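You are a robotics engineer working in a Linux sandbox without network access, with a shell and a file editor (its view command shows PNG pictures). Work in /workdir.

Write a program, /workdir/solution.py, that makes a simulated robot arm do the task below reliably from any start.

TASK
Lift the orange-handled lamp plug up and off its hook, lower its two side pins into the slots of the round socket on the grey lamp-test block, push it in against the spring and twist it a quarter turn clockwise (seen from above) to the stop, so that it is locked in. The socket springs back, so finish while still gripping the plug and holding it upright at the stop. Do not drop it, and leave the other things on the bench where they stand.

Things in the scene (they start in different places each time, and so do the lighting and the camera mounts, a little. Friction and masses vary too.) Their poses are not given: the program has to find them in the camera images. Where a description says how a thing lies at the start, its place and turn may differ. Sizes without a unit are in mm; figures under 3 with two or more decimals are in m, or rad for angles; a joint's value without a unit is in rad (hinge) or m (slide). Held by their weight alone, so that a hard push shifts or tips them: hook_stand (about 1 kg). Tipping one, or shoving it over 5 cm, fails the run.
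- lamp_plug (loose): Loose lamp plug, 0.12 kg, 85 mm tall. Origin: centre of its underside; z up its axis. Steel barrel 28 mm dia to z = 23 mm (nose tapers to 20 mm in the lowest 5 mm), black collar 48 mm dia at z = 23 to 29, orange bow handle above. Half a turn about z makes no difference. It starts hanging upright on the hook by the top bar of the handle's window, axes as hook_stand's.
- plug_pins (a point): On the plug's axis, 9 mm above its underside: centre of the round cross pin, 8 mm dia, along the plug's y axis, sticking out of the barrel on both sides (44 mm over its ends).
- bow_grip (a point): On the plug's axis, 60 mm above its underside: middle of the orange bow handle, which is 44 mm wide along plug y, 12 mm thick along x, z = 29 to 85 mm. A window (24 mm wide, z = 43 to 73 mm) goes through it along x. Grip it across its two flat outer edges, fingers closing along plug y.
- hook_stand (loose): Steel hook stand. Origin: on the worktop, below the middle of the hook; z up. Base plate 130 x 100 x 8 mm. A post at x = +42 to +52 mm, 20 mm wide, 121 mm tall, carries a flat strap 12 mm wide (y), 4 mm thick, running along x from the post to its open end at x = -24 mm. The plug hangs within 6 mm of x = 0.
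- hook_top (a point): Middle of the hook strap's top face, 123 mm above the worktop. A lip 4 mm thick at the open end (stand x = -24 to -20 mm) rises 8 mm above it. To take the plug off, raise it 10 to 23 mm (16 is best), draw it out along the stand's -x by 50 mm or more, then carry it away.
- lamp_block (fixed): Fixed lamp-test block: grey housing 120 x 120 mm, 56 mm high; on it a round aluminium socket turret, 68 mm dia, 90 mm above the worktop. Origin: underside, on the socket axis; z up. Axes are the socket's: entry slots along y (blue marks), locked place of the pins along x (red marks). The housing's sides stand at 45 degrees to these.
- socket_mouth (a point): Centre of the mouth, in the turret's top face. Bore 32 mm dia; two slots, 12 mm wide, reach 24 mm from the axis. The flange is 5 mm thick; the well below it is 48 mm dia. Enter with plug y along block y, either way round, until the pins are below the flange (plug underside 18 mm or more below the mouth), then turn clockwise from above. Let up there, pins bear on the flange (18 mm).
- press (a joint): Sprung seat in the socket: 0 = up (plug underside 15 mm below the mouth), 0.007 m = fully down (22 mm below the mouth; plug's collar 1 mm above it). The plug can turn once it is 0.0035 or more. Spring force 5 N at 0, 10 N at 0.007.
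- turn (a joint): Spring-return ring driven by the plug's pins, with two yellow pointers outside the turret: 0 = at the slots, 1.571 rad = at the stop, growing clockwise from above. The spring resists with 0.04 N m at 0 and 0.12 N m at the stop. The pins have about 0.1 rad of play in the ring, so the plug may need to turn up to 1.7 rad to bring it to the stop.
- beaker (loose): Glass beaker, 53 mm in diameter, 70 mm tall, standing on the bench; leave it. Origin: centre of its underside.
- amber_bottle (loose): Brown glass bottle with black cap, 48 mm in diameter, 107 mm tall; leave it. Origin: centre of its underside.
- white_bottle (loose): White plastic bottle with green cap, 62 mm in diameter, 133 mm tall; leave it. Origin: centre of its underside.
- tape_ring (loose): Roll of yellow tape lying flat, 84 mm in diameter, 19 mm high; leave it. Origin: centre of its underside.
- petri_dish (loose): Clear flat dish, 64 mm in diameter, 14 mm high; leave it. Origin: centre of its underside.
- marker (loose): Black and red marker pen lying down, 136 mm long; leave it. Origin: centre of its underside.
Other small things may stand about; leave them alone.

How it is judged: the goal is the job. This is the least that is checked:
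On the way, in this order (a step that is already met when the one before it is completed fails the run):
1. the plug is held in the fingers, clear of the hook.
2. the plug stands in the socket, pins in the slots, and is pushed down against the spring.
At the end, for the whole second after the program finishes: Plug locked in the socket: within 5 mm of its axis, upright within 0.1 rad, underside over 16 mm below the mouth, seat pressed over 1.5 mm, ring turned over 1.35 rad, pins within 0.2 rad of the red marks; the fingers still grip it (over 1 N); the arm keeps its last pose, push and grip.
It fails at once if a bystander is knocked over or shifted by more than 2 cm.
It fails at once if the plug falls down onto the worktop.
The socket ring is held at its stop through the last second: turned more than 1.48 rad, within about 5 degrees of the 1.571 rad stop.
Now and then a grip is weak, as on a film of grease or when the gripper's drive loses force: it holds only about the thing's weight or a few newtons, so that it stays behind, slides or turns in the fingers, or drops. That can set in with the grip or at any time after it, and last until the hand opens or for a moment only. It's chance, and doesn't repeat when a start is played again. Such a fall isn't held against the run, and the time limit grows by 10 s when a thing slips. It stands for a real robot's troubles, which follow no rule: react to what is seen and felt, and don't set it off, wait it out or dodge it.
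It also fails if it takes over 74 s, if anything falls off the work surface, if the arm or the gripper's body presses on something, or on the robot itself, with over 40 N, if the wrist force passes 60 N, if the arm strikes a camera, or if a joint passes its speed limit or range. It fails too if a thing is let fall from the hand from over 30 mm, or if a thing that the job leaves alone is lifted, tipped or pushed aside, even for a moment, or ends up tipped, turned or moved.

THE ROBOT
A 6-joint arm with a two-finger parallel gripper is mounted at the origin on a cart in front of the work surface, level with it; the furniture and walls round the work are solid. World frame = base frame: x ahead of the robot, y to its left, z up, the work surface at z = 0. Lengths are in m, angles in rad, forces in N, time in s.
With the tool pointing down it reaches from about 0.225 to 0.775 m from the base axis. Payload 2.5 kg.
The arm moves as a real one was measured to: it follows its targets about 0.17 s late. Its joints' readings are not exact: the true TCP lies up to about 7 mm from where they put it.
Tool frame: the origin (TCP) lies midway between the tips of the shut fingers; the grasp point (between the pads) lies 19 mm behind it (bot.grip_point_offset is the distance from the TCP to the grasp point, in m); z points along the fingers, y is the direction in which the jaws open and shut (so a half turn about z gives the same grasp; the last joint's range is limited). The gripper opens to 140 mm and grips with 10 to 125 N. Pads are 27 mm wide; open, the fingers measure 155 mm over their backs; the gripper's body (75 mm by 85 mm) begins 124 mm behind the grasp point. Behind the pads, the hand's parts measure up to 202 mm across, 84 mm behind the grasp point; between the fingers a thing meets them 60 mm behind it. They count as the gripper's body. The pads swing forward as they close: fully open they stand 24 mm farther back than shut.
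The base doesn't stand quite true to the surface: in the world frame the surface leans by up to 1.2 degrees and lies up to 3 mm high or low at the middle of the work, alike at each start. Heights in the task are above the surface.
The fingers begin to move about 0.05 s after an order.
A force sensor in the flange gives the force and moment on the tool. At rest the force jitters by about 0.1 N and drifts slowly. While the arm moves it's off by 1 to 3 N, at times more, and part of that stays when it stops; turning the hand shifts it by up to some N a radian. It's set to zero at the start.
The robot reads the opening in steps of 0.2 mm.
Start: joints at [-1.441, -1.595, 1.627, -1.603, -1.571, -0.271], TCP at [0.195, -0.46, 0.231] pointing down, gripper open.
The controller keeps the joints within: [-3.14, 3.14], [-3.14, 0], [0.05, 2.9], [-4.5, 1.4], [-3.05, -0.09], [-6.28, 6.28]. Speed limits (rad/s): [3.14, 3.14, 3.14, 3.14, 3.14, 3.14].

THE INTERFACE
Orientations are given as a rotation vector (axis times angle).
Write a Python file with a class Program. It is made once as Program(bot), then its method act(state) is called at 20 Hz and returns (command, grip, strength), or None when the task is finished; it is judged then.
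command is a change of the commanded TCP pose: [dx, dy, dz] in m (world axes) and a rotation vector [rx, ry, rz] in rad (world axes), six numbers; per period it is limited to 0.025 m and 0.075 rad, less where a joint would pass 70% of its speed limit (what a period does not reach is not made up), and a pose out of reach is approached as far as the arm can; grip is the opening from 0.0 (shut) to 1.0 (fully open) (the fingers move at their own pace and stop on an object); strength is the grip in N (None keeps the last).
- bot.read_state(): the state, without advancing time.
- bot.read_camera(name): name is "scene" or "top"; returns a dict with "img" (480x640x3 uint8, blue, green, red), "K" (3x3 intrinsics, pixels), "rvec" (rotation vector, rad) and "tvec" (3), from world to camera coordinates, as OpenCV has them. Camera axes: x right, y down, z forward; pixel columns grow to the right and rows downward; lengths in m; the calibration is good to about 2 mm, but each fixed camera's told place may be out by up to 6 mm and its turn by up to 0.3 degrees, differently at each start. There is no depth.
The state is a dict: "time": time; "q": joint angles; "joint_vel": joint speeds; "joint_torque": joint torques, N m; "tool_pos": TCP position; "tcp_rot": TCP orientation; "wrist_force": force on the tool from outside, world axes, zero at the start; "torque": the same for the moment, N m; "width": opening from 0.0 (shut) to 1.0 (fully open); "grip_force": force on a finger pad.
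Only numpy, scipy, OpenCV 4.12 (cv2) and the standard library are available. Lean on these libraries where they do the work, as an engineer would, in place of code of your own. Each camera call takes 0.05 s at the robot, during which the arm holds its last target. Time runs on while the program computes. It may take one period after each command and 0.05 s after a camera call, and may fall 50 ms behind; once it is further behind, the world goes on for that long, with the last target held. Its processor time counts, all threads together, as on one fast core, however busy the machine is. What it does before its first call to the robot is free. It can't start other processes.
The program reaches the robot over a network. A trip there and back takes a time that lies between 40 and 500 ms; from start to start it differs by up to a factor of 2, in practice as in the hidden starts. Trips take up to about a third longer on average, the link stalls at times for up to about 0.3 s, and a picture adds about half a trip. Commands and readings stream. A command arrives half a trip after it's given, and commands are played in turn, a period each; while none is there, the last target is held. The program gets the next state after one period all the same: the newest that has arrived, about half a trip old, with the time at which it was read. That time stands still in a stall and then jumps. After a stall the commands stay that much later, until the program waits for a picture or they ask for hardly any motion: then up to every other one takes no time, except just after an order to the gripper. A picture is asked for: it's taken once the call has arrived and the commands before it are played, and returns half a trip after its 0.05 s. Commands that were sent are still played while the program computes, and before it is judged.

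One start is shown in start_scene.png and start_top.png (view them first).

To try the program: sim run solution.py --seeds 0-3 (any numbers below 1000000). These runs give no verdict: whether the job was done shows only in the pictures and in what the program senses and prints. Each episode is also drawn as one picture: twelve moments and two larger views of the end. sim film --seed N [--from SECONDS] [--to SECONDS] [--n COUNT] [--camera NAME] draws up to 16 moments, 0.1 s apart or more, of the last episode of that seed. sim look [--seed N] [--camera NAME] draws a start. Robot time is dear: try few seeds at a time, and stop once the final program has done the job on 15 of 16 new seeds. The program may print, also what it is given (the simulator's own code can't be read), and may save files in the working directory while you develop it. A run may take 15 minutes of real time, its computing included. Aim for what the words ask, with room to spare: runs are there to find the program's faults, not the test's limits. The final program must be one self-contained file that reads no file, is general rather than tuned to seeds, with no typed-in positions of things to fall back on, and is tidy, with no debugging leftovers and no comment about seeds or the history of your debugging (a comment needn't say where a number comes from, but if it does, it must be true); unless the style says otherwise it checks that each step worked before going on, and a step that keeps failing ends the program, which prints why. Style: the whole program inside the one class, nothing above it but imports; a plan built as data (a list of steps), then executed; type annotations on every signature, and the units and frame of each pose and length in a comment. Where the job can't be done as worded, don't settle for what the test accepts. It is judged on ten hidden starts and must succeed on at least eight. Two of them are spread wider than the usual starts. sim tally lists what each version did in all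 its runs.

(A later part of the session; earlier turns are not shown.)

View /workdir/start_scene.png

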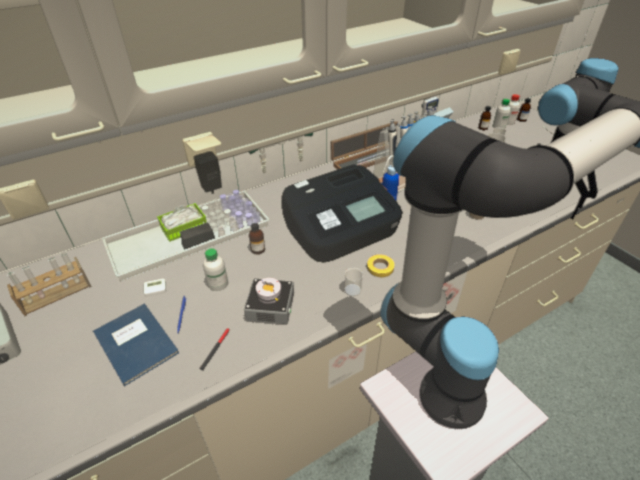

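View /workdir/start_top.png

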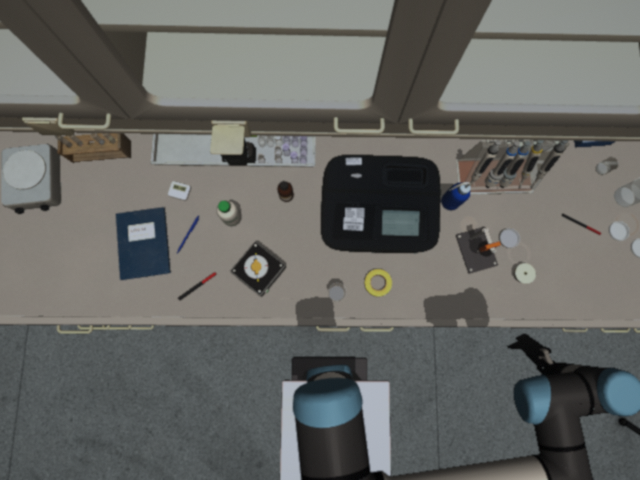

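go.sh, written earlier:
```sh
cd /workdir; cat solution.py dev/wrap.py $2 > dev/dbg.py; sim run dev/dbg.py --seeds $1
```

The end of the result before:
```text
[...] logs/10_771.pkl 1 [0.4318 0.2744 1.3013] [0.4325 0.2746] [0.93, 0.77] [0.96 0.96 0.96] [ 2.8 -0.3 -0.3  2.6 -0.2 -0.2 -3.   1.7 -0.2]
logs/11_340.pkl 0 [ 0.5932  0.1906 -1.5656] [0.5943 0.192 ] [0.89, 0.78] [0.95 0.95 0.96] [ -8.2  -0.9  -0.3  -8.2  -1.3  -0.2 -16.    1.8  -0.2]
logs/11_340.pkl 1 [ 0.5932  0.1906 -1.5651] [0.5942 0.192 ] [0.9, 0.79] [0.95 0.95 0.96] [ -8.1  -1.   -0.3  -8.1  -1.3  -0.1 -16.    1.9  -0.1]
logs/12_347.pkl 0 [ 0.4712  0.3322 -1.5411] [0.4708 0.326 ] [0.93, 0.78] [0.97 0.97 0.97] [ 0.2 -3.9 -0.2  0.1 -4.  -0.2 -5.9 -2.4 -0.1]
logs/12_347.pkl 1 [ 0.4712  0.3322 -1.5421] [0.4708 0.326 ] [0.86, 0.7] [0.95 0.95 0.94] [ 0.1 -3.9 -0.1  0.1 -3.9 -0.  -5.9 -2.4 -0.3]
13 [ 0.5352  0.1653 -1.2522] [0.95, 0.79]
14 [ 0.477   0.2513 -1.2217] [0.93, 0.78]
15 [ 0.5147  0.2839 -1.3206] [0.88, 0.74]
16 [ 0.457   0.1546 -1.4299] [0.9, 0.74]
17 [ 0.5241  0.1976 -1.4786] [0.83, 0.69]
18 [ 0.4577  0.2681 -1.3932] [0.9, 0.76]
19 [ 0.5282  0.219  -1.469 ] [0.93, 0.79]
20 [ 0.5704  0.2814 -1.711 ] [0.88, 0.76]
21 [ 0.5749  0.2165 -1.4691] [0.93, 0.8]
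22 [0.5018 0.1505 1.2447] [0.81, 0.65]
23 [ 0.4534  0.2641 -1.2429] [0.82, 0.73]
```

```bash
cd /workdir; sed -i 's/abs(self.pitch) > 0.05/abs(self.pitch) > 0.06/' solution.py; cat > dev/inject.py <<'E'

Logged = Program
class Program(Logged):
    def __init__(s,bot):
        super().__init__(bot); s.mode={'410':'hook','831':'grease','874':'drive','246':'blip'}[s.fn.split('_')[1][:-4]]; s.on=False; s.done=False; s.n=0; s.w=43.7; print('EMULATING',s.mode)
    def act(s,st):
        true=st['grip_force']
        if s.on and s.mode in('hook','grease'): st=dict(st,grip_force=70.)
        r=super().act(st)
        if r is None or s.done: return r
        c,g,f=r
        if not s.on:
            s.on={'hook':s.cur=='unhook','grease':s.cur=='touch flange' and s.depth()>-.018 and s.load()[2]>2,'drive':s.cur=='turn' and s.angle()>.7,'blip':s.cur=='carry' and s.point[1]>.15}[s.mode]
            if s.on: print('onset',st['time'])
        if s.on:
            s.n+=1
            if g>.4 or s.mode=='blip' and s.n>1 or s.mode=='hook' and s.n>62: s.on=False; s.done=True; return r
            if s.n>8: s.w+=np.clip(true-2.0,-3,6)*.002
            g={'hook':45,'blip':47}.get(s.mode,s.w)/140
            if s.n%30==0: print('  true force',round(true,1),round(s.w,2))
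        return c,g,f
E
bash dev/go.sh 3,5,7,9 dev/inject.py
```

```text
seed 3: ran (48.34 s, 1.51 s of it while the program computed)
  peaks (forces smoothed over 0.04 s; joint_speed as a share of its limit): {'wrist_N': 20.82, 'joint_speed': 0.44}
  printed:
    logs/13_410.pkl
    EMULATING hook
    0.0 find socket (([447.5, 206.7]), (-1.552), ([2. , 6.3]))
    0.8 find hand [-0.5  5. ]
    1.0 find plug (([ 515.1, -381. ]), (-0.029))
    6.5 grip ('shift', ([0., 0., 0.]), 41.9, ([-1.2,  0.7,  4.5]))
    onset 6.4833
      true force 0.0 43.61
      true force 0.0 43.49
    9.8 s: 'unhook' failed: the plug has left the fingers
    12.7 find plug (([ 515.4, -377.5]), (-0.028))
    18.2 grip ('shift', ([0., 0., 0.]), 41.9, ([-1.2, -0.8,  4.4]))
    22.4 unhook (([ 0.4, -0.2, -0. ]), 'side', (-3.0))
    30.3 touch flange ((139.4), ([5.6, 4.4]))
    34.1 gauge plug (([4. , 5.1]), 'off', ([ 4.5, -0. ,  0. ]), 'pitch', (-0.016), 'dyaw', (2.8), ([-0.5,  1.1,  0. ]))
    41.6 press ('shift', ([ -0.1,  -0. , -24.2]), (139.3), 'maxlat', ([6. , 0.9]), ([-1.8, -0.2,  8.4]))
    44.1 turn ('shift', ([-0.1, -0. ,  0. ]), (1.555), 'maxlat', ([2.1, 1.7]))
    45.9 meet stop 1.736
    47.0 hold ((1.733), ([-0.1, -0.3, -0.2]), (0.13), (20.6), 41.7)
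    47.0 s: the plug is locked in and held at the stop
seed 5: ran (42.03 s, 0.9 s of it while the program computed)
  peaks (forces smoothed over 0.04 s; joint_speed as a share of its limit): {'wrist_N': 20.6, 'joint_speed': 0.44}
  printed:
    logs/15_831.pkl
    EMULATING grease
    0.0 find socket (([465.6, 279.8]), (1.381), ([3.1, 2.6]))
    0.8 find hand [ 2.2 -3.4]
    1.1 find plug (([ 417.4, -342.7]), (-0.185))
    6.3 grip ('shift', ([0., 0., 0.]), 41.7, ([-1.1,  1.1,  7.3]))
    9.7 unhook (([0.4, 0. , 0.5]), 'side', (-0.0))
    onset 16.2583
    16.9 touch flange ((143.9), ([ 9.5, -0.3]))
      true force 3.7 43.85
      true force 2.3 43.9
    20.8 gauge plug (([3.5, 1.8]), 'off', ([ 4.8, -0. ,  0. ]), 'pitch', (-0.015), 'dyaw', (3.0), ([-2.6,  0.3,  0. ]))
      true force 2.1 43.91
      true force 2.0 43.91
      true force 2.0 43.91
      true force 2.0 43.91
      true force 2.3 43.92
      true force 2.2 43.93
    29.1 s: 'press' failed: the plug slides in the fingers
      true force 2.0 43.94
    35.3 press ('shift', ([-0.,  0., -6.]), (143.9), 'maxlat', ([4.8, 0.6]), ([-0.9,  0.1,  7.2]))
    37.8 turn ('shift', ([-0.1, -0. ,  0. ]), (1.553), 'maxlat', ([2.1, 1.6]))
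    39.6 meet stop 1.73
    40.6 hold ((1.728), ([-0.1,  0.8, -0.1]), (0.15), (20.6), 41.6)
    40.6 s: the plug is locked in and held at the stop
seed 7: ran (45.1 s, 0.75 s of it while the program computed)
  peaks (forces smoothed over 0.04 s; joint_speed as a share of its limit): {'wrist_N': 20.19, 'joint_speed': 0.44}
  printed:
    logs/14_874.pkl
    EMULATING drive
    0.0 find socket (([480.6, 284. ]), (-1.725), ([-9. ,  1.7]))
    0.7 find hand [-1.9 -1.3]
    1.0 find plug (([ 454.5, -286.4]), (0.016))
    6.3 grip ('shift', ([0., 0., 0.]), 41.9, ([-1.3,  0.9,  6.9]))
    9.8 unhook (([-0.1, -0.2,  0.2]), 'side', (0.0))
    17.7 touch flange ((141.0), ([ 4.7, -0.1]))
    21.6 gauge plug (([2.2, 0.5]), 'off', ([ 3.9, -0.1,  0. ]), 'pitch', (-0.016), 'dyaw', (2.8), ([-0.4,  2. ,  0. ]))
    29.5 press ('shift', ([ -0. ,  -0. , -24.1]), (140.9), 'maxlat', ([3.8, 0.5]), ([-0.4,  0.4,  8.3]))
    onset 30.7417
    30.9 s: 'turn' failed: the grip has lost its force
      true force 4.0 43.87
    38.3 press ('shift', ([-0.1, -0. , -6. ]), (141.0), 'maxlat', ([4.4, 0.6]), ([-0.8,  0.4,  7.3]))
    40.8 turn ('shift', ([-0.2, -0.2,  0. ]), (1.553), 'maxlat', ([2.7, 2.7]))
    42.6 meet stop 1.73
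    43.6 hold ((1.728), ([-0.2,  1.1, -0.4]), (0.13), (20.6), 41.7)
    43.6 s: the plug is locked in and held at the stop
seed 9: ran (41.58 s, 0.8 s of it while the program computed)
  peaks (forces smoothed over 0.04 s; joint_speed as a share of its limit): {'wrist_N': 20.21, 'joint_speed': 0.44}
  printed:
    logs/16_246.pkl
    EMULATING blip
    0.0 find socket (([476.4, 213.2]), (-1.509), ([-11.1,   2.4]))
    0.8 find hand [-5.4 -3.7]
    1.1 find plug (([ 457.9, -396. ]), (0.059))
    6.3 grip ('shift', ([0., 0., 0.]), 41.7, ([-0.9,  0.8,  6.7]))
    9.7 unhook (([0.1, 0.2, 0.5]), 'side', (0.0))
    onset 12.1167
    17.0 touch flange ((152.8), ([ 1.4, -3.1]))
    20.8 gauge plug (([-4.1, -0.9]), 'off', ([ 4.3, -0.1,  0. ]), 'pitch', (-0.014), 'dyaw', (2.7), ([1.3, 1.7, 0. ]))
    28.9 s: 'press' failed: the plug slides in the fingers
    34.9 press ('shift', ([-0.1, -0. , -6. ]), (146.3), 'maxlat', ([4.4, 0.7]), ([-0. ,  0.1,  7.1]))
    37.4 turn ('shift', ([-0. , -0.1,  0. ]), (1.553), 'maxlat', ([1. , 2.3]))
    39.1 meet stop 1.725
    40.2 hold ((1.723), ([-0.4,  0.3, -0.5]), (0.15), (20.6), 41.4)
    40.2 s: the plug is locked in and held at the stop
seed 3 drawn, picture: /workdir/pics/film_20_3.png
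seed 5 drawn, picture: /workdir/pics/film_20_5.png
seed 7 drawn, picture: /workdir/pics/film_20_7.png
seed 9 drawn, picture: /workdir/pics/film_20_9.png
4 run
```

```bash
cd /workdir; python3 dev/tr.py 16 "touch flange" 1 | tail -28;  python3 dev/tr.py 16 press 4 | sed -n 14,36p; python3 dev/tr.py 15 "touch flange" 1 | tail -22; python3 dev/pics.py 13 14 15 16; sim tally
```

View /workdir/m.png

```text
touch flange 15.56 [ 0.08  0.02 -1.69] d -13.69 a 0.406 c 0.406 [-0.1   0.12  0.18  0.   -0.   -0.  ] 42.7 28
touch flange 15.61 [ 0.08  0.01 -1.69] d -13.39 a 0.406 c 0.406 [-0.08  0.15  0.29  0.01  0.    0.  ] 42.7 28
touch flange 15.66 [ 0.08  0.03 -1.69] d -13.09 a 0.406 c 0.406 [-0.04  0.23  0.35  0.01 -0.    0.  ] 42.7 28
touch flange 15.71 [ 0.07  0.03 -1.69] d -12.79 a 0.406 c 0.406 [ 0.01  0.24  0.25  0.01 -0.    0.01] 42.7 28
touch flange 15.76 [ 0.09  0.02 -1.67] d -12.47 a 0.406 c 0.406 [-0.05  0.05  0.29  0.01  0.    0.  ] 42.7 28
touch flange 15.81 [ 0.08  0.02 -1.68] d -12.18 a 0.406 c 0.406 [-0.09 -0.09  0.18  0.01  0.01 -0.  ] 42.7 28
touch flange 15.86 [ 0.08  0.03 -1.69] d -11.89 a 0.406 c 0.406 [-0.08 -0.11  0.22  0.01  0.01 -0.01] 42.7 28
touch flange 15.90 [ 0.09  0.03 -1.72] d -11.62 a 0.406 c 0.406 [ 0.04  0.05  0.16  0.    0.01 -0.  ] 42.7 28
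touch flange 15.96 [ 0.09  0.03 -1.67] d -11.27 a 0.406 c 0.406 [ 0.18  0.16  0.27  0.01  0.   -0.01] 42.7 28
touch flange 16.01 [ 0.08  0.04 -1.68] d -10.98 a 0.406 c 0.406 [ 0.02  0.1   0.29  0.01  0.01 -0.  ] 42.7 28
touch flange 16.06 [ 0.08  0.02 -1.69] d -10.69 a 0.406 c 0.406 [-0.19  0.08  0.37  0.01  0.    0.  ] 42.7 28
touch flange 16.11 [ 0.08  0.02 -1.68] d -10.38 a 0.406 c 0.406 [-0.3   0.11  0.21  0.01  0.    0.  ] 42.7 28
touch flange 16.16 [ 0.08  0.01 -1.69] d -10.09 a 0.406 c 0.406 [-0.31  0.19  0.22  0.01  0.    0.  ] 42.7 28
touch flange 16.21 [ 0.09  0.03 -1.68] d -9.78 a 0.406 c 0.406 [-0.24  0.19  0.16  0.01 -0.    0.  ] 42.7 28
touch flange 16.26 [-0.01  0.02 -1.79] d -9.59 a 0.406 c 0.406 [-0.43  0.02  1.48 -0.02  0.04  0.  ] 42.7 28
touch flange 16.31 [-0.11  0.04 -1.64] d -9.44 a 0.406 c 0.406 [-0.56 -0.01  2.91 -0.08  0.08  0.  ] 42.7 28
touch flange 16.36 [-0.14  0.05 -1.41] d -9.21 a 0.406 c 0.406 [-0.72 -0.22  4.5  -0.13  0.12  0.01] 42.7 28
touch flange 16.41 [-0.15  0.06 -1.13] d -8.93 a 0.406 c 0.406 [-0.81 -0.3   4.76 -0.15  0.12  0.01] 42.7 28
touch flange 16.46 [-0.16  0.05 -0.85] d -8.65 a 0.406 c 0.406 [-0.75 -0.35  4.76 -0.15  0.11 -0.  ] 42.7 28
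touch flange 16.51 [-0.15  0.05 -0.6 ] d -8.40 a 0.406 c 0.406 [-0.7  -0.22  4.63 -0.14  0.11  0.  ] 42.7 28
touch flange 16.56 [-0.16  0.05 -0.46] d -8.26 a 0.406 c 0.406 [-0.61 -0.21  4.56 -0.14  0.11  0.  ] 42.7 28
touch flange 16.61 [-0.15  0.06  0.13] d 0.07 a 0.406 c 0.406 [-0.59 -0.24  4.5  -0.14  0.11  0.  ] 42.7 28
touch flange 16.66 [-0.16  0.05  0.67] d 0.12 a 0.406 c 0.406 [-0.54 -0.35  4.57 -0.14  0.11  0.  ] 42.7 28
touch flange 16.71 [-0.15  0.05  1.18] d 0.14 a 0.406 c 0.406 [-0.54 -0.39  4.61 -0.15  0.11  0.  ] 42.7 28
touch flange 16.76 [-0.16  0.04  1.67] d 0.14 a 0.406 c 0.406 [-0.68 -0.62  4.62 -0.14  0.11  0.  ] 42.7 28
touch flange 16.81 [-0.12  0.03  2.11] d 0.09 a 0.406 c 0.406 [-0.65 -0.47  3.76 -0.11  0.06  0.01] 42.7 28
touch flange 16.86 [0.01 0.04 2.53] d 0.02 a 0.406 c 0.406 [-0.56 -0.39  2.29 -0.06  0.02  0.01] 42.7 28
touch flange 16.91 [0.09 0.04 2.79] d -0.21 a 0.406 c 0.406 [-0.37 -0.12  0.71 -0.01 -0.02  0.01] 42.7 28
press 26.09 [ 0.08  0.03 -1.97] d 14.28 a 0.000 c 0.000 [-0.41  0.04  0.32 -0.   -0.01  0.01] 42.7 28
press 26.28 [-0.05 -0.02 -2.2 ] d 15.34 a -0.000 c 0.000 [-1.07  0.31  4.49 -0.02  0.3   0.01] 42.7 28
press 26.49 [-0.07 -0.02 -2.2 ] d 16.72 a -0.000 c 0.000 [-1.2   0.12  5.   -0.02  0.37  0.  ] 42.7 29
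press 26.69 [-0.06 -0.01 -2.2 ] d 18.05 a -0.000 c 0.000 [-1.37  0.19  4.96 -0.02  0.39  0.01] 42.7 30
press 26.89 [-0.08 -0.02 -1.85] d 19.36 a -0.000 c 0.000 [-1.46  0.06  5.03 -0.03  0.39  0.01] 42.7 31
press 27.09 [-0.07 -0.02 -1.24] d 20.57 a -0.000 c 0.000 [-1.61  0.06  5.22 -0.03  0.39  0.01] 42.9 29
press 27.29 [-0.06 -0.   -1.11] d 21.30 a 0.000 c 0.000 [-1.48 -0.02  4.89 -0.03  0.37  0.01] 42.9 28
press 27.49 [-0.06 -0.01 -1.09] d 21.92 a -0.000 c 0.000 [-1.33  0.03  4.99 -0.03  0.38  0.01] 42.9 28
press 27.69 [-0.06 -0.01 -1.1 ] d 22.51 a -0.000 c 0.000 [-1.3   0.13  4.98 -0.04  0.38  0.01] 42.9 28
press 27.89 [-0.04 -0.01 -1.09] d 23.13 a -0.000 c 0.000 [-1.15 -0.04  4.47 -0.03  0.38  0.01] 42.9 28
press 28.09 [-0.04 -0.01 -1.08] d 23.73 a -0.000 c 0.000 [-1.54 -0.21  4.58 -0.03  0.38  0.01] 42.9 28
press 28.29 [-0.05 -0.01 -1.09] d 24.32 a -0.000 c 0.000 [-1.45 -0.06  4.63 -0.03  0.39  0.01] 43.1 28
press 28.49 [-0.05 -0.01 -1.1 ] d 24.91 a -0.000 c 0.000 [-1.26 -0.08  4.86 -0.04  0.39  0.01] 43.1 28
press 28.69 [-0.05 -0.01 -1.1 ] d 25.51 a -0.000 c 0.000 [-0.99  0.21  4.13 -0.02  0.31  0.  ] 41.6 76
press 32.49 [-0.06  0.   -0.54] d 14.81 a 0.000 c 0.000 [-0.74  0.08  3.03 -0.05  0.31 -0.01] 41.4 69
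press 32.69 [-0.07  0.   -1.89] d 14.86 a 0.000 c 0.000 [-0.85  0.01  3.57 -0.06  0.36 -0.01] 41.4 69
press 32.89 [-0.11 -0.01 -2.2 ] d 15.82 a -0.000 c 0.000 [-0.98 -0.35  4.13 -0.06  0.41 -0.  ] 41.4 69
press 33.09 [-0.13 -0.01 -2.2 ] d 17.10 a 0.000 c 0.000 [-1.03 -0.13  5.2  -0.07  0.48 -0.  ] 41.4 69
press 33.29 [-0.15 -0.02 -2.2 ] d 18.30 a 0.000 c 0.000 [-0.97 -0.37  5.77 -0.07  0.56  0.01] 41.4 69
press 33.49 [-0.17 -0.04 -1.93] d 19.47 a -0.000 c 0.000 [-1.47 -0.32  6.61 -0.07  0.63 -0.  ] 41.4 69
press 33.69 [-0.2  -0.05 -1.48] d 20.52 a -0.000 c 0.000 [-1.59 -0.14  7.53 -0.08  0.7  -0.  ] 41.4 69
press 33.89 [-0.22 -0.05 -1.43] d 21.17 a -0.000 c 0.000 [-1.91 -0.21  8.05 -0.09  0.76  0.  ] 41.4 69
press 34.09 [-0.26 -0.07 -1.46] d 21.74 a -0.000 c 0.000 [-2.18 -0.4   8.78 -0.09  0.8  -0.01] 41.4 69
touch flange 15.81 [ 0.09  0.02 -1.66] d -12.46 a 0.336 c 0.335 [-0.07 -0.16 -0.16 -0.   -0.01 -0.01] 41.6 69
touch flange 15.86 [ 0.1   0.01 -1.66] d -12.16 a 0.335 c 0.335 [ 0.05 -0.12 -0.11  0.   -0.   -0.01] 41.6 69
touch flange 15.91 [ 0.09  0.02 -1.65] d -11.85 a 0.336 c 0.335 [ 0.06 -0.15  0.01  0.01 -0.   -0.  ] 41.6 69
touch flange 15.96 [ 0.1   0.02 -1.65] d -11.55 a 0.335 c 0.335 [ 0.02 -0.12 -0.09  0.01  0.    0.  ] 41.6 69
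touch flange 16.01 [ 0.09  0.02 -1.66] d -11.26 a 0.335 c 0.335 [-0.06 -0.12 -0.11  0.01 -0.    0.01] 41.6 69
touch flange 16.06 [ 0.1   0.   -1.65] d -10.95 a 0.335 c 0.335 [-0.05 -0.23 -0.01  0.   -0.    0.01] 41.6 69
touch flange 16.11 [ 0.1   0.02 -1.66] d -10.66 a 0.335 c 0.335 [-0.02 -0.19 -0.02  0.   -0.    0.  ] 41.6 69
touch flange 16.16 [ 0.08  0.02 -1.65] d -10.35 a 0.335 c 0.335 [-0.06 -0.25  0.05 -0.   -0.01 -0.  ] 41.6 69
touch flange 16.21 [ 0.08  0.01 -1.68] d -10.08 a 0.335 c 0.335 [-0.12 -0.44  1.27 -0.06  0.05  0.  ] 41.6 70
touch flange 16.26 [-0.06  0.   -1.6 ] d -10.00 a 0.335 c 0.335 [-0.4  -0.78  3.45 -0.13  0.2   0.  ] 41.6 70
touch flange 16.31 [-0.18 -0.01 -1.54] d -9.94 a 0.335 c 0.335 [-0.92 -1.08  6.72 -0.23  0.43  0.01] 41.6 70
touch flange 16.36 [-0.3  -0.04 -1.5 ] d -9.90 a 0.335 c 0.335 [-1.6  -1.26  9.8  -0.32  0.68  0.  ] 41.6 70
touch flange 16.41 [-0.42 -0.07 -1.44] d -9.84 a 0.335 c 0.335 [-1.33 -0.86  8.75 -0.2   0.49 -0.  ] 42.6 70
touch flange 16.46 [-0.45 -0.08 -1.09] d -9.49 a 0.336 c 0.335 [-1.03 -0.81  9.52 -0.2   0.38 -0.01] 43.8 70
touch flange 16.51 [-0.5  -0.05 -1.05] d -9.45 a 0.336 c 0.335 [-0.63 -0.78  9.58 -0.21  0.27 -0.01] 43.8 70
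touch flange 16.56 [-0.53 -0.03 -0.45] d 0.20 a 0.336 c 0.335 [-0.97 -1.46 13.05 -0.42  0.51 -0.01] 43.8 70
touch flange 16.61 [-0.55 -0.05  0.18] d 0.22 a 0.336 c 0.335 [-1.28 -1.76 13.56 -0.48  0.59 -0.01] 43.8 70
touch flange 16.66 [-0.55 -0.03  0.8 ] d 0.23 a 0.336 c 0.335 [-1.44 -1.89 13.86 -0.48  0.61 -0.01] 43.8 70
touch flange 16.71 [-0.55 -0.04  1.4 ] d 0.22 a 0.336 c 0.335 [-1.48 -1.76 13.92 -0.48  0.61 -0.01] 43.8 70
touch flange 16.76 [-0.51 -0.03  1.95] d 0.17 a 0.336 c 0.335 [-1.21 -1.5  12.91 -0.42  0.51 -0.01] 43.8 70
touch flange 16.81 [-0.39 -0.05  2.49] d 0.09 a 0.336 c 0.335 [-0.55 -1.26 10.12 -0.28  0.27 -0.01] 43.8 70
touch flange 16.86 [-0.23 -0.04  2.98] d -0.02 a 0.336 c 0.335 [ 0.04 -0.96  6.1  -0.11  0.02 -0.01] 43.8 70
version 1, dev/grab.py: 2 runs, on seeds 0-1; peak wrist force 0 N, highest fall 0 mm, largest shift of a thing to be left alone 0 mm
version 2, dev/explore.py: 1 runs, on seeds 0; peak wrist force 21 N, highest fall 0 mm, largest shift of a thing to be left alone 0 mm
version 3, dev/dbg.py: 1 runs, on seeds 1; peak wrist force 24 N, highest fall 0 mm, largest shift of a thing to be left alone 0 mm
version 4, dev/dbg.py: 4 runs, on seeds 1-4; peak wrist force 34 N, highest fall 6 mm, largest shift of a thing to be left alone 0 mm
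version 5, dev/dbg.py: 8 runs, on seeds 5-12; peak wrist force 19 N, highest fall 0 mm, largest shift of a thing to be left alone 0 mm
version 6, dev/dbg.py: 4 runs, on seeds 3,5,7,9; peak wrist force 21 N, highest fall 6 mm, largest shift of a thing to be left alone 0 mm
The program as it stands hasn't run.
```

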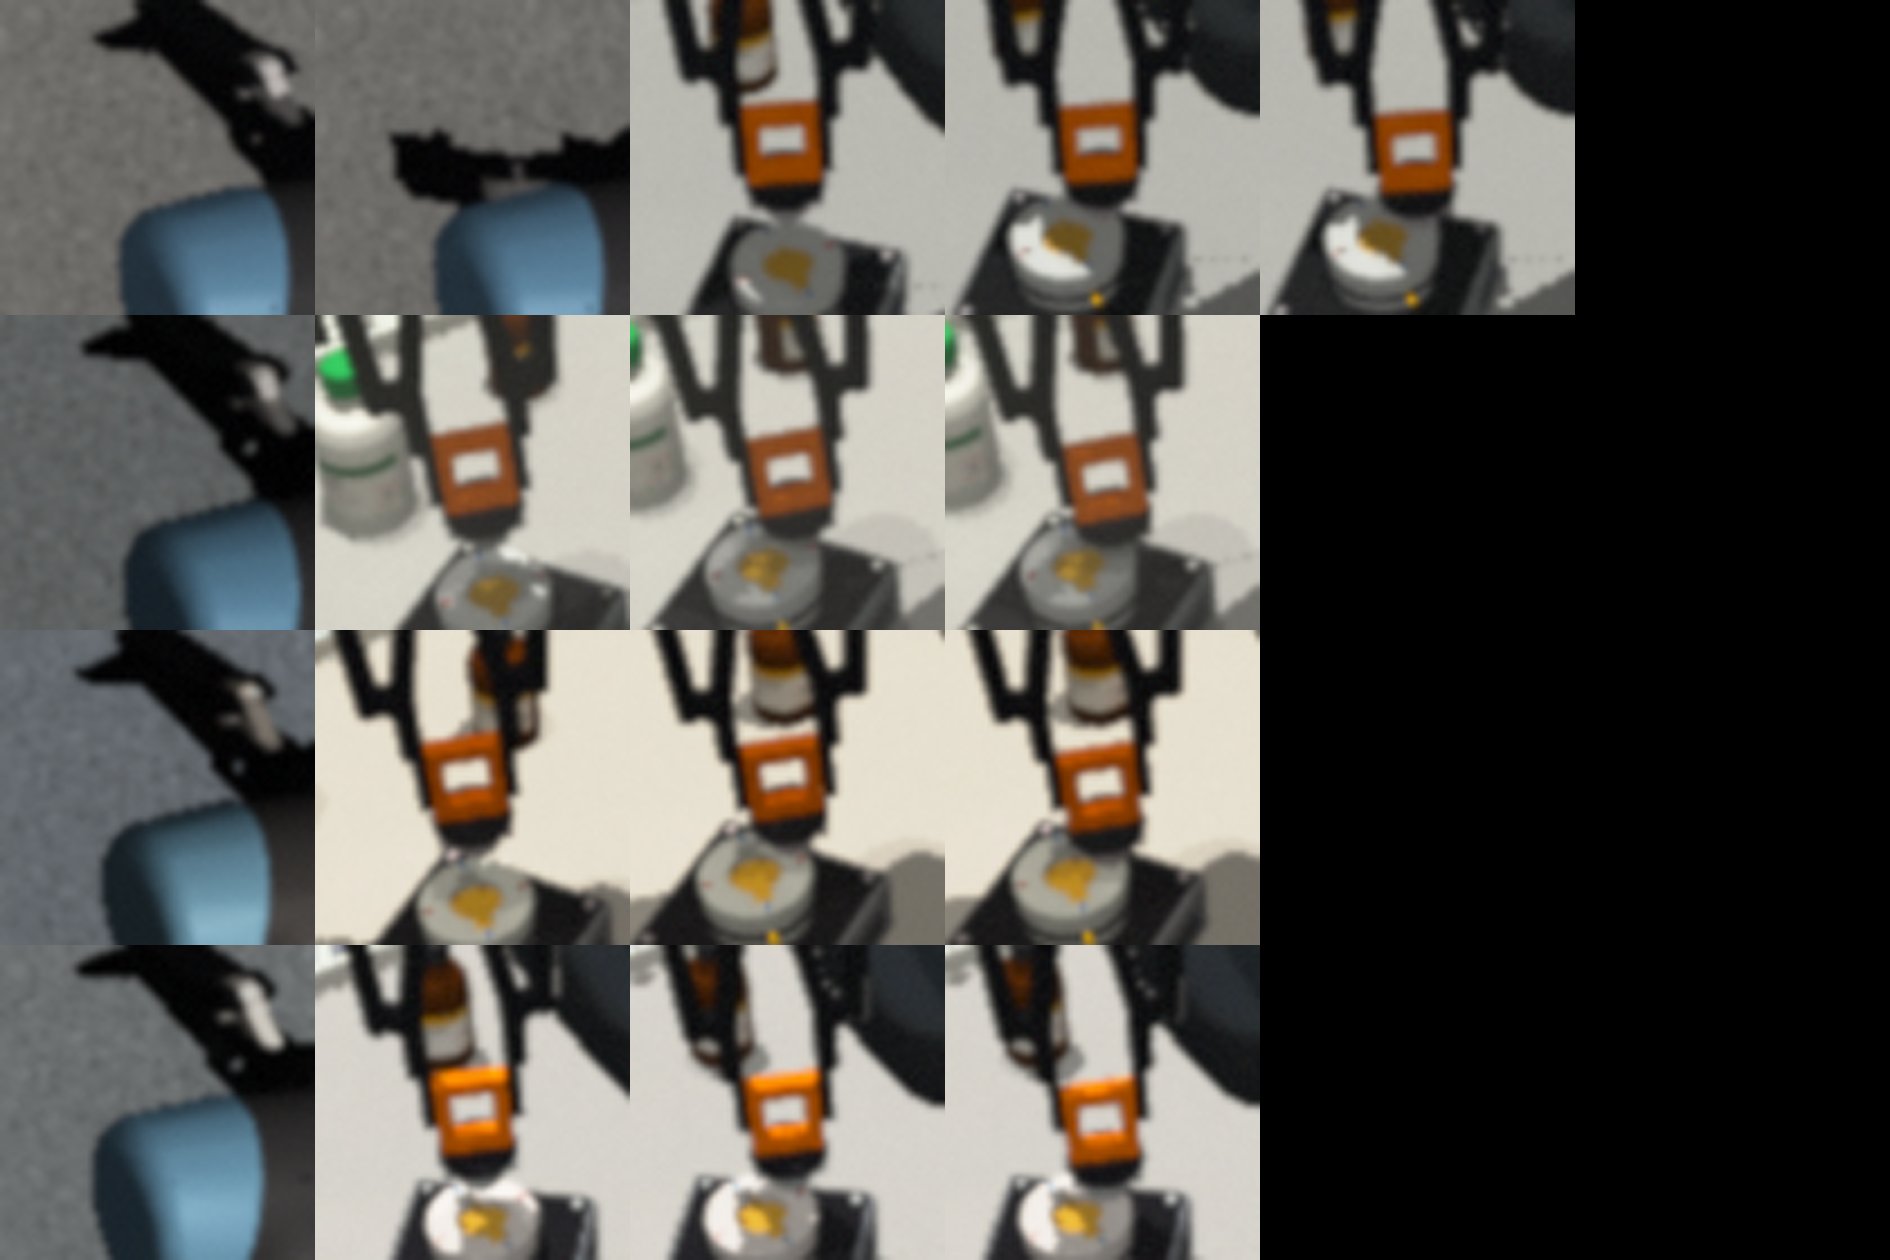

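```bash
cd /workdir; python3 - <<'E'
import pickle,glob
for k in (16,15,13):
    log,_=pickle.load(open(glob.glob(f'logs/{k}_*')[0],'rb')); last=None; print('--',k)
    for l in log:
        c=(l['width']*140,l['grip_force'])
        if l['time']>5.9 and l['time']<30 and (last is None or abs(c[1]-last[1])>4): print(l['step'],round(l['time'],2),'%.1f %.1f'%c,l['load'][:3].round(1)); last=c
E
python3 dev/tr.py 15 unhook,carry 3 | cut -c1-150; python3 dev/tr.py 8 unhook 3 | head -9
```

```text
-- 16
grip 5.92 49.6 0.2 [ 0.  -0.6  0.1]
grip 6.17 43.6 13.7 [-0.1 -0.5  2.2]
grip 6.22 42.9 32.1 [-0.5  0.   4.2]
grip 6.27 42.4 50.5 [-0.8  0.7  6.4]
unhook 6.32 41.7 68.7 [-0.9  0.8  6.7]
carry 12.27 42.7 41.3 [ 0.4 -1.2 -0.2]
carry 12.32 46.0 0.0 [ 0.6 -1.   0.7]
carry 12.37 40.7 70.1 [ 0.6 -0.1  1. ]
touch flange 12.62 42.1 40.8 [0.8 1.  0.3]
touch flange 12.67 42.6 29.9 [0.8 0.9 0.7]
press 28.69 41.6 75.6 [-1.   0.2  4.1]
-- 15
grip 5.92 48.4 0.3 [-0.1 -0.7  0.2]
grip 6.12 43.6 13.7 [-0.4 -0.6  2.1]
grip 6.17 42.9 32.0 [-0.6  0.   4.3]
grip 6.22 42.4 50.3 [-1.   0.9  6.8]
unhook 6.27 41.7 68.7 [-1.1  1.1  7.3]
unhook 6.42 43.6 11.9 [-0.2  0.3  2.2]
unhook 6.47 43.8 6.8 [-0.1  0.1  0.8]
unhook 6.72 41.6 69.4 [ 0.3 -1.1 -0.4]
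-- 13
grip 5.93 53.0 0.0 [0.1 0.1 0.1]
grip 6.33 43.4 18.9 [-0.3 -0.1  1.4]
grip 6.38 42.7 37.3 [-0.6  0.3  2.7]
grip 6.43 42.2 55.7 [-1.2  0.7  4.2]
unhook 6.48 41.9 68.7 [-1.2  0.7  4.5]
unhook 9.63 45.0 0.0 [-0.1  0.2  0.7]
grip 18.09 43.4 18.8 [-0.2 -1.5  1.5]
grip 18.14 42.7 37.3 [-0.7 -1.9  2.7]
grip 18.19 42.2 55.7 [-1.2 -0.8  4.2]
unhook 18.24 41.9 68.6 [-1.2 -0.8  4.4]
unhook 6.27 [-0.1   0.16 -0.07] d -94.53 a 0.185 c 0.185 [-1.09  1.07  7.26  0.39  0.4   0.  ] 41.7 69
unhook 6.42 [-0.    0.    2.46] d -94.28 a 0.185 c 0.185 [-0.24  0.3   2.24  0.05  0.06  0.  ] 43.6 12
unhook 6.57 [ 0.05 -0.06  6.57] d -94.74 a 0.185 c 0.185 [ 0.13 -0.05 -0.92 -0.03 -0.02 -0.  ] 43.8 6
unhook 6.72 [0.   0.04 9.13] d -97.26 a 0.185 c 0.185 [ 0.34 -1.12 -0.43 -0.22 -0.09 -0.01] 41.6 69
unhook 6.87 [ 0.07 -0.09  7.97] d -101.47 a 0.185 c 0.185 [-0.06 -0.14 -2.21 -0.02 -0.01  0.01] 41.6 69
unhook 7.02 [ 0.04 -0.06  4.15] d -106.05 a 0.185 c 0.185 [ 0.07 -0.1  -2.29 -0.03 -0.02 -0.  ] 41.6 69
unhook 7.17 [ 0.03 -0.05  1.26] d -108.94 a 0.185 c 0.185 [-0.26 -0.28 -1.89 -0.04 -0.02  0.01] 41.6 69
unhook 7.32 [ 0.04 -0.07  0.32] d -109.88 a 0.185 c 0.185 [ 0.13 -0.52 -1.91 -0.04 -0.02  0.01] 41.6 69
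unhook 7.47 [-0.76  0.09  0.15] d -110.05 a 0.185 c 0.185 [-0.01 -0.11 -0.13  0.    0.   -0.  ] 41.6 69
unhook 7.62 [-3.92  0.71  0.13] d -110.07 a 0.185 c 0.185 [-0.03 -0.24 -0.11  0.   -0.01 -0.  ] 41.6 69
unhook 7.77 [-8.19  1.45  0.15] d -110.05 a 0.185 c 0.185 [ 0.11  0.09 -0.14 -0.   -0.03 -0.01] 41.6 69
unhook 7.92 [-10.55   1.91   0.13] d -110.07 a 0.185 c 0.185 [ 0.53  0.01 -0.07  0.01 -0.03 -0.02] 41.6 69
unhook 8.07 [-11.15   2.02   0.13] d -110.07 a 0.185 c 0.185 [ 0.88  0.35  0.31  0.03 -0.03 -0.02] 41.6 69
unhook 8.22 [-11.25   2.06   0.1 ] d -110.10 a 0.185 c 0.185 [ 0.32 -0.22  0.16  0.03 -0.01 -0.02] 41.6 69
unhook 8.37 [-11.27   2.05   0.1 ] d -110.10 a 0.185 c 0.185 [ 0.69  0.14  0.24  0.02 -0.03 -0.02] 41.6 69
unhook 8.52 [-11.27   2.05   0.12] d -110.08 a 0.185 c 0.185 [ 0.53  0.39  0.19  0.03 -0.03 -0.03] 41.6 69
unhook 8.67 [-11.28   2.05   0.11] d -110.09 a 0.185 c 0.185 [ 0.75  0.31  0.17  0.03 -0.01 -0.03] 41.6 69
unhook 8.82 [-11.28   2.04   0.11] d -110.09 a 0.185 c 0.185 [ 0.7   0.12  0.45  0.03 -0.01 -0.02] 41.6 69
unhook 8.97 [-11.28   2.05   0.11] d -110.09 a 0.185 c 0.185 [ 0.5   0.02  0.35  0.01 -0.02 -0.02] 41.6 69
unhook 9.12 [-9.64  1.75  0.1 ] d -110.10 a 0.185 c 0.185 [ 0.25  0.29  0.51  0.03 -0.02 -0.02] 41.6 69
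unhook 9.27 [-5.82  1.04  0.09] d -110.11 a 0.185 c 0.185 [ 0.33  0.29  0.68  0.04 -0.01 -0.02] 41.6 69
unhook 9.42 [-1.98  0.31  0.1 ] d -110.10 a 0.185 c 0.185 [ 0.31  0.27  0.6   0.03  0.02 -0.02] 41.6 69
unhook 9.57 [-0.35 -0.    0.09] d -110.11 a 0.185 c 0.185 [ 0.24  0.23  0.31  0.02  0.01 -0.01] 41.6 69
carry 9.72 [-0.01 -0.07  2.36] d -110.09 a 0.185 c 0.185 [ 0.41  0.04  0.54  0.03 -0.   -0.03] 41.6 69
carry 9.87 [ 0.06 -0.1  22.5 ] d -110.11 a 0.185 c 0.185 [ 0.34  0.12  0.34  0.03 -0.02 -0.02] 41.6 69
carry 10.02 [ 0.17 -0.27 57.69] d -115.25 a 0.185 c 0.185 [ 0.29  0.06 -0.73  0.01 -0.02 -0.02] 41.6 69
carry 10.17 [ 0.07 -0.11 70.1 ] d -136.45 a 0.185 c 0.185 [ 0.16  0.27 -0.83  0.02 -0.01 -0.01] 41.6 69
carry 10.32 [-0.31  0.52 46.88] d -173.12 a 0.185 c 0.185 [ 0.09  0.16 -0.34  0.01 -0.02 -0.01] 41.6 69
carry 10.47 [ 2.32 15.   16.43] d -203.57 a 0.185 c 0.189 [ 0.2   0.45  1.11  0.02 -0.01 -0.02] 41.6 69
carry 10.62 [ 8.72 48.57  3.31] d -216.69 a 0.186 c 0.198 [-0.29 -0.42  1.15 -0.09  0.03 -0.01] 41.6 69
carry 10.77 [15.01 82.51  0.75] d -219.25 a 0.190 c 0.210 [ 0.14 -1.19  0.25 -0.22  0.05 -0.  ] 41.6 69
carry 10.92 [17.19 96.86  0.17] d -219.83 a 0.199 c 0.223 [-0.14 -1.07  0.25 -0.17  0.03 -0.01] 41.6 69
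carry 11.07 [17.29 99.78 -0.03] d -220.03 a 0.211 c 0.235 [ 0.22  0.12  0.87 -0.03  0.01 -0.01] 41.6 69
carry 11.22 [ 17.22 100.31  -0.04] d -220.04 a 0.223 c 0.248 [ 0.55 -0.06  0.2   0.01  0.   -0.01] 41.6 69
carry 11.37 [ 17.17 100.47   0.01] d -219.99 a 0.236 c 0.260 [-0.03  0.63 -0.05  0.02 -0.01 -0.01] 41.6 69
carry 11.52 [ 17.15 100.63   0.03] d -219.97 a 0.248 c 0.273 [ 0.07  0.46  0.64  0.04 -0.02 -0.03] 41.6 69
carry 11.67 [ 17.18 100.77   0.05] d -219.95 a 0.261 c 0.285 [ 0.64  0.44  0.74  0.04 -0.01 -0.01] 41.6 69
carry 11.82 [ 17.23 100.96  -0.  ] d -220.00 a 0.273 c 0.298 [-0.4  -0.36  0.66  0.04 -0.   -0.01] 41.6 69
carry 11.97 [ 17.27 101.11  -0.09] d -220.09 a 0.285 c 0.310 [ 0.14 -0.47  0.97  0.05 -0.01 -0.02] 41.6 69
carry 12.12 [ 17.31 101.22  -0.16] d -220.16 a 0.298 c 0.323 [ 0.68  0.21  0.62  0.04 -0.03 -0.02] 41.6 69
carry 12.27 [14.68 86.82 -0.26] d -220.26 a 0.311 c 0.332 [ 0.9   0.47  1.09  0.05 -0.03 -0.03] 41.6 69
carry 12.42 [ 8.65 52.89 -0.25] d -220.25 a 0.322 c 0.335 [ 0.65  1.    0.8   0.17 -0.05 -0.02] 41.6 69
unhook 6.98 [-0.12  0.19  0.38] d -94.58 a 0.186 c 0.186 [-0.68  0.64  4.55  0.22  0.24  0.01] 41.7 69
unhook 7.13 [-0.1   0.19  3.41] d -94.60 a 0.186 c 0.186 [-0.57  0.53  3.84  0.15  0.17 -0.  ] 41.7 69
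unhook 7.28 [ 0.08 -0.11  7.83] d -95.26 a 0.186 c 0.186 [-0.08 -0.16 -1.69 -0.05 -0.02  0.  ] 41.7 69
unhook 7.43 [ 0.09 -0.11  9.31] d -98.35 a 0.186 c 0.186 [ 0.01 -0.18 -1.98 -0.03 -0.    0.02] 41.7 69
unhook 7.58 [ 0.06 -0.08  6.87] d -103.08 a 0.186 c 0.186 [ 0.13 -0.06 -1.94 -0.03 -0.01  0.01] 41.7 69
unhook 7.73 [ 0.04 -0.04  2.96] d -107.24 a 0.186 c 0.186 [-0.16 -0.   -2.06 -0.04 -0.    0.01] 41.7 69
unhook 7.88 [ 0.04 -0.06  0.78] d -109.42 a 0.186 c 0.186 [ 0.12 -0.11 -1.96 -0.04 -0.01  0.02] 41.7 69
unhook 8.03 [ 0.05 -0.05  0.24] d -109.96 a 0.186 c 0.186 [-0.17 -0.04 -2.22 -0.04  0.    0.02] 41.7 69
unhook 8.18 [-1.56  0.21  0.15] d -110.05 a 0.186 c 0.186 [ 0.05 -0.06  0.02  0.   -0.   -0.  ] 41.7 69
```

```bash
cd /workdir; python3 - <<'E'
import pickle,glob
for f in sorted(glob.glob('logs/*'),key=lambda f:int(f[5:].split('_')[0]))[:13]:
    log,_=pickle.load(open(f,'rb')); g=[l['grip_force'] for l in log if l['step'] in('unhook','carry','touch flange','gauge plug','line up','press','turn','meet stop','hold')]
    print(f,round(min(g),1),round(max(g),1))
import sys; sys.path.insert(0,'dev'); from ed import Ed
r=Ed()
r("< 0.3 * self.GRIP_FORCE","< 0.65 * self.GRIP_FORCE")
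r('''            yield from self.move(raised, speed=0.04)
            yield from self.settle()
            for _ in range(4):''','''            for _ in chain(self.move(raised, speed=0.04), self.settle()):
                if self.grip_is_weak():
                    raise self.Fault("the grip has lost its force")
                yield
            for _ in range(4):''')
r('''            if self.grip_is_weak():
                raise self.Fault("the grip has lost its force")
            self.tare()
''','''            self.tare()
''')
r('''                yield from self.move(raised, speed=0.04)
                yield from self.move(raised - 0.013 * self.UP, speed=0.04)
                yield from self.settle()
''','''                yield from self.move(np.r_[raised[:2], self.point[2]], speed=0.04)
                yield from self.settle()
                while self.load()[2] < 2.5 and self.point[2] > raised[2] - 0.015:
                    self.bear_down(0.008)
                    yield
''')
r("from typing import","from itertools import chain\nfrom typing import")
r.save()
E
cat > dev/inject.py <<'E'

Logged = Program
class Program(Logged):
    def __init__(s,bot):
        super().__init__(bot); s.mode={'771':'snag','340':'dip'}[s.fn.split('_')[1][:-4]]; s.n=0; print('EMULATING',s.mode)
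    def act(s,st):
        if s.mode=='snag' and 0<s.n<32: st=dict(st,grip_force=70.)
        r=super().act(st)
        if r is None: return r
        c,g,f=r
        if s.cur=='unhook': s.n+=1
        if s.cur=='unhook' and 3<s.n<(17 if s.mode=='snag' else 12): g=45/140
        return c,g,f
E
bash dev/go.sh 10-11 dev/inject.py; sed -n '/def unhook/,/def carry/p' solution.py
```

```text
logs/0_571.pkl 68.5 71.0
logs/1_347.pkl 68.7 72.1
logs/2_410.pkl 68.6 71.6
logs/3_36.pkl 68.7 71.5
logs/4_571.pkl 68.6 71.1
logs/5_821.pkl 68.6 70.6
logs/6_344.pkl 68.7 70.7
logs/7_874.pkl 68.6 70.7
logs/8_831.pkl 68.6 70.7
logs/9_246.pkl 68.6 70.8
logs/10_771.pkl 68.5 70.7
logs/11_340.pkl 68.6 70.5
logs/12_347.pkl 68.5 70.7
seed 10: ran (36.26 s, 2.08 s of it while the program computed)
  peaks (forces smoothed over 0.04 s; joint_speed as a share of its limit): {'wrist_N': 15.9, 'joint_speed': 0.24}
  printed:
    logs/17_771.pkl
    EMULATING snag
    0.0 find socket (([431.8, 274.5]), (1.302), ([0.7, 0.1]))
    0.8 find hand [ 0.5 -4.5]
    1.0 find plug (([ 437. , -247.4]), (0.196))
    6.6 grip ('shift', ([0., 0., 0.]), 41.9, ([-1.7,  1.1,  8.3]))
    10.2 s: 'unhook' failed: the plug snags on the hook
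    13.3 find plug (([ 436.9, -245.4]), (-2.951))
    18.8 grip ('shift', ([0., 0., 0.]), 41.9, ([-1.9,  0.7,  8. ]))
    19.7 s: 'unhook' failed: the grip has lost its force
    22.8 find plug (([ 436.6, -243.1]), (-2.953))
    28.2 grip ('shift', ([0., 0., 0.]), 41.9, ([-1.6,  0.4,  8. ]))
    34.8 s: 'unhook' failed: the plug snags on the hook
    giving up
seed 11: ran (55.01 s, 2.05 s of it while the program computed)
  peaks (forces smoothed over 0.04 s; joint_speed as a share of its limit): {'wrist_N': 18.48, 'joint_speed': 0.44}
  printed:
    logs/18_340.pkl
    EMULATING dip
    0.0 find socket (([593.2, 190.6]), (-1.566), ([1.1, 1.4]))
    0.8 find hand [ 6.8 -0.1]
    1.0 find plug (([ 397.2, -336.2]), (-0.205))
    6.3 grip ('shift', ([0., 0., 0.]), 41.7, ([-0.5,  0.7,  4.3]))
    7.5 s: 'unhook' failed: the grip has lost its force
    10.3 find plug (([ 398.3, -333.2]), (-0.21))
    15.7 grip ('shift', ([0., 0., 0.]), 41.7, ([-0.7, -0.4,  4.4]))
    16.4 s: 'unhook' failed: the grip has lost its force
    19.3 find plug (([ 398.9, -330.3]), (-0.216))
    24.6 grip ('shift', ([0., 0., 0.]), 41.7, ([-2. , -0.9,  6.9]))
    28.9 unhook (([ 0.2, -0.1, -0. ]), 'side', (-3.0))
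    36.7 touch flange ((143.3), ([13.5,  0.6]))
    40.5 gauge plug (([11. ,  1.6]), 'off', ([ 5.1, -0.1,  0. ]), 'pitch', (-0.015), 'dyaw', (3.0), ([ 1.4, -1.1,  0. ]))
    48.4 press ('shift', ([ -0.1,   0. , -24.1]), (143.2), 'maxlat', ([3.2, 0.6]), ([-0.5,  0.4,  8.3]))
    50.9 turn ('shift', ([0. , 0.1, 0. ]), (1.55), 'maxlat', ([0.7, 2.2]))
    52.6 meet stop 1.724
    53.6 hold ((1.722), ([ 0.3, -0.7,  0.2]), (0.13), (20.3), 41.7)
    53.6 s: the plug is locked in and held at the stop
seed 10 drawn, picture: /workdir/pics/film_22_10.png
seed 11 drawn, picture: /workdir/pics/film_22_11.png
2 run
    def unhook(self) -> Iterator[None]:
        """Raise the plug and draw it out over the lip; if it snags or slips, hang it back."""
        outward, across = self.turned([[-1.0, 0.0, 0.0], [0.0, 1.0, 0.0]], self.plug[2])
        raised = self.point + 0.016 * self.UP
        try:
            for _ in chain(self.move(raised, speed=0.04), self.settle()):
                if self.grip_is_weak():
                    raise self.Fault("the grip has lost its force")
                yield
            for _ in range(4):  # step aside while the window's edge bears on the strap
                push = self.load()[:3] @ across
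                if abs(push) < 1.2:
                    break
                raised = raised + 0.003 * np.sign(push) * across
                yield from self.move(raised)
                yield from self.settle()
            self.tare()
            for _ in self.move(raised + 0.062 * outward, speed=0.04):
                if self.load()[:3] @ outward < -3.0:
                    raise self.Fault("the plug snags on the hook")
                yield
            yield from self.settle()
        except self.Fault as fault:
            self.holding = False
            if self.width() > self.HANDLE_WIDTH / 2:
                yield from self.move(np.r_[raised[:2], self.point[2]], speed=0.04)
                yield from self.settle()
                while self.load()[2] < 2.5 and self.point[2] > raised[2] - 0.015:
                    self.bear_down(0.008)
                    yield
            raise self.Fault(str(fault), "fetch again") from fault

    def carry(self) -> Iterator[None]:
```

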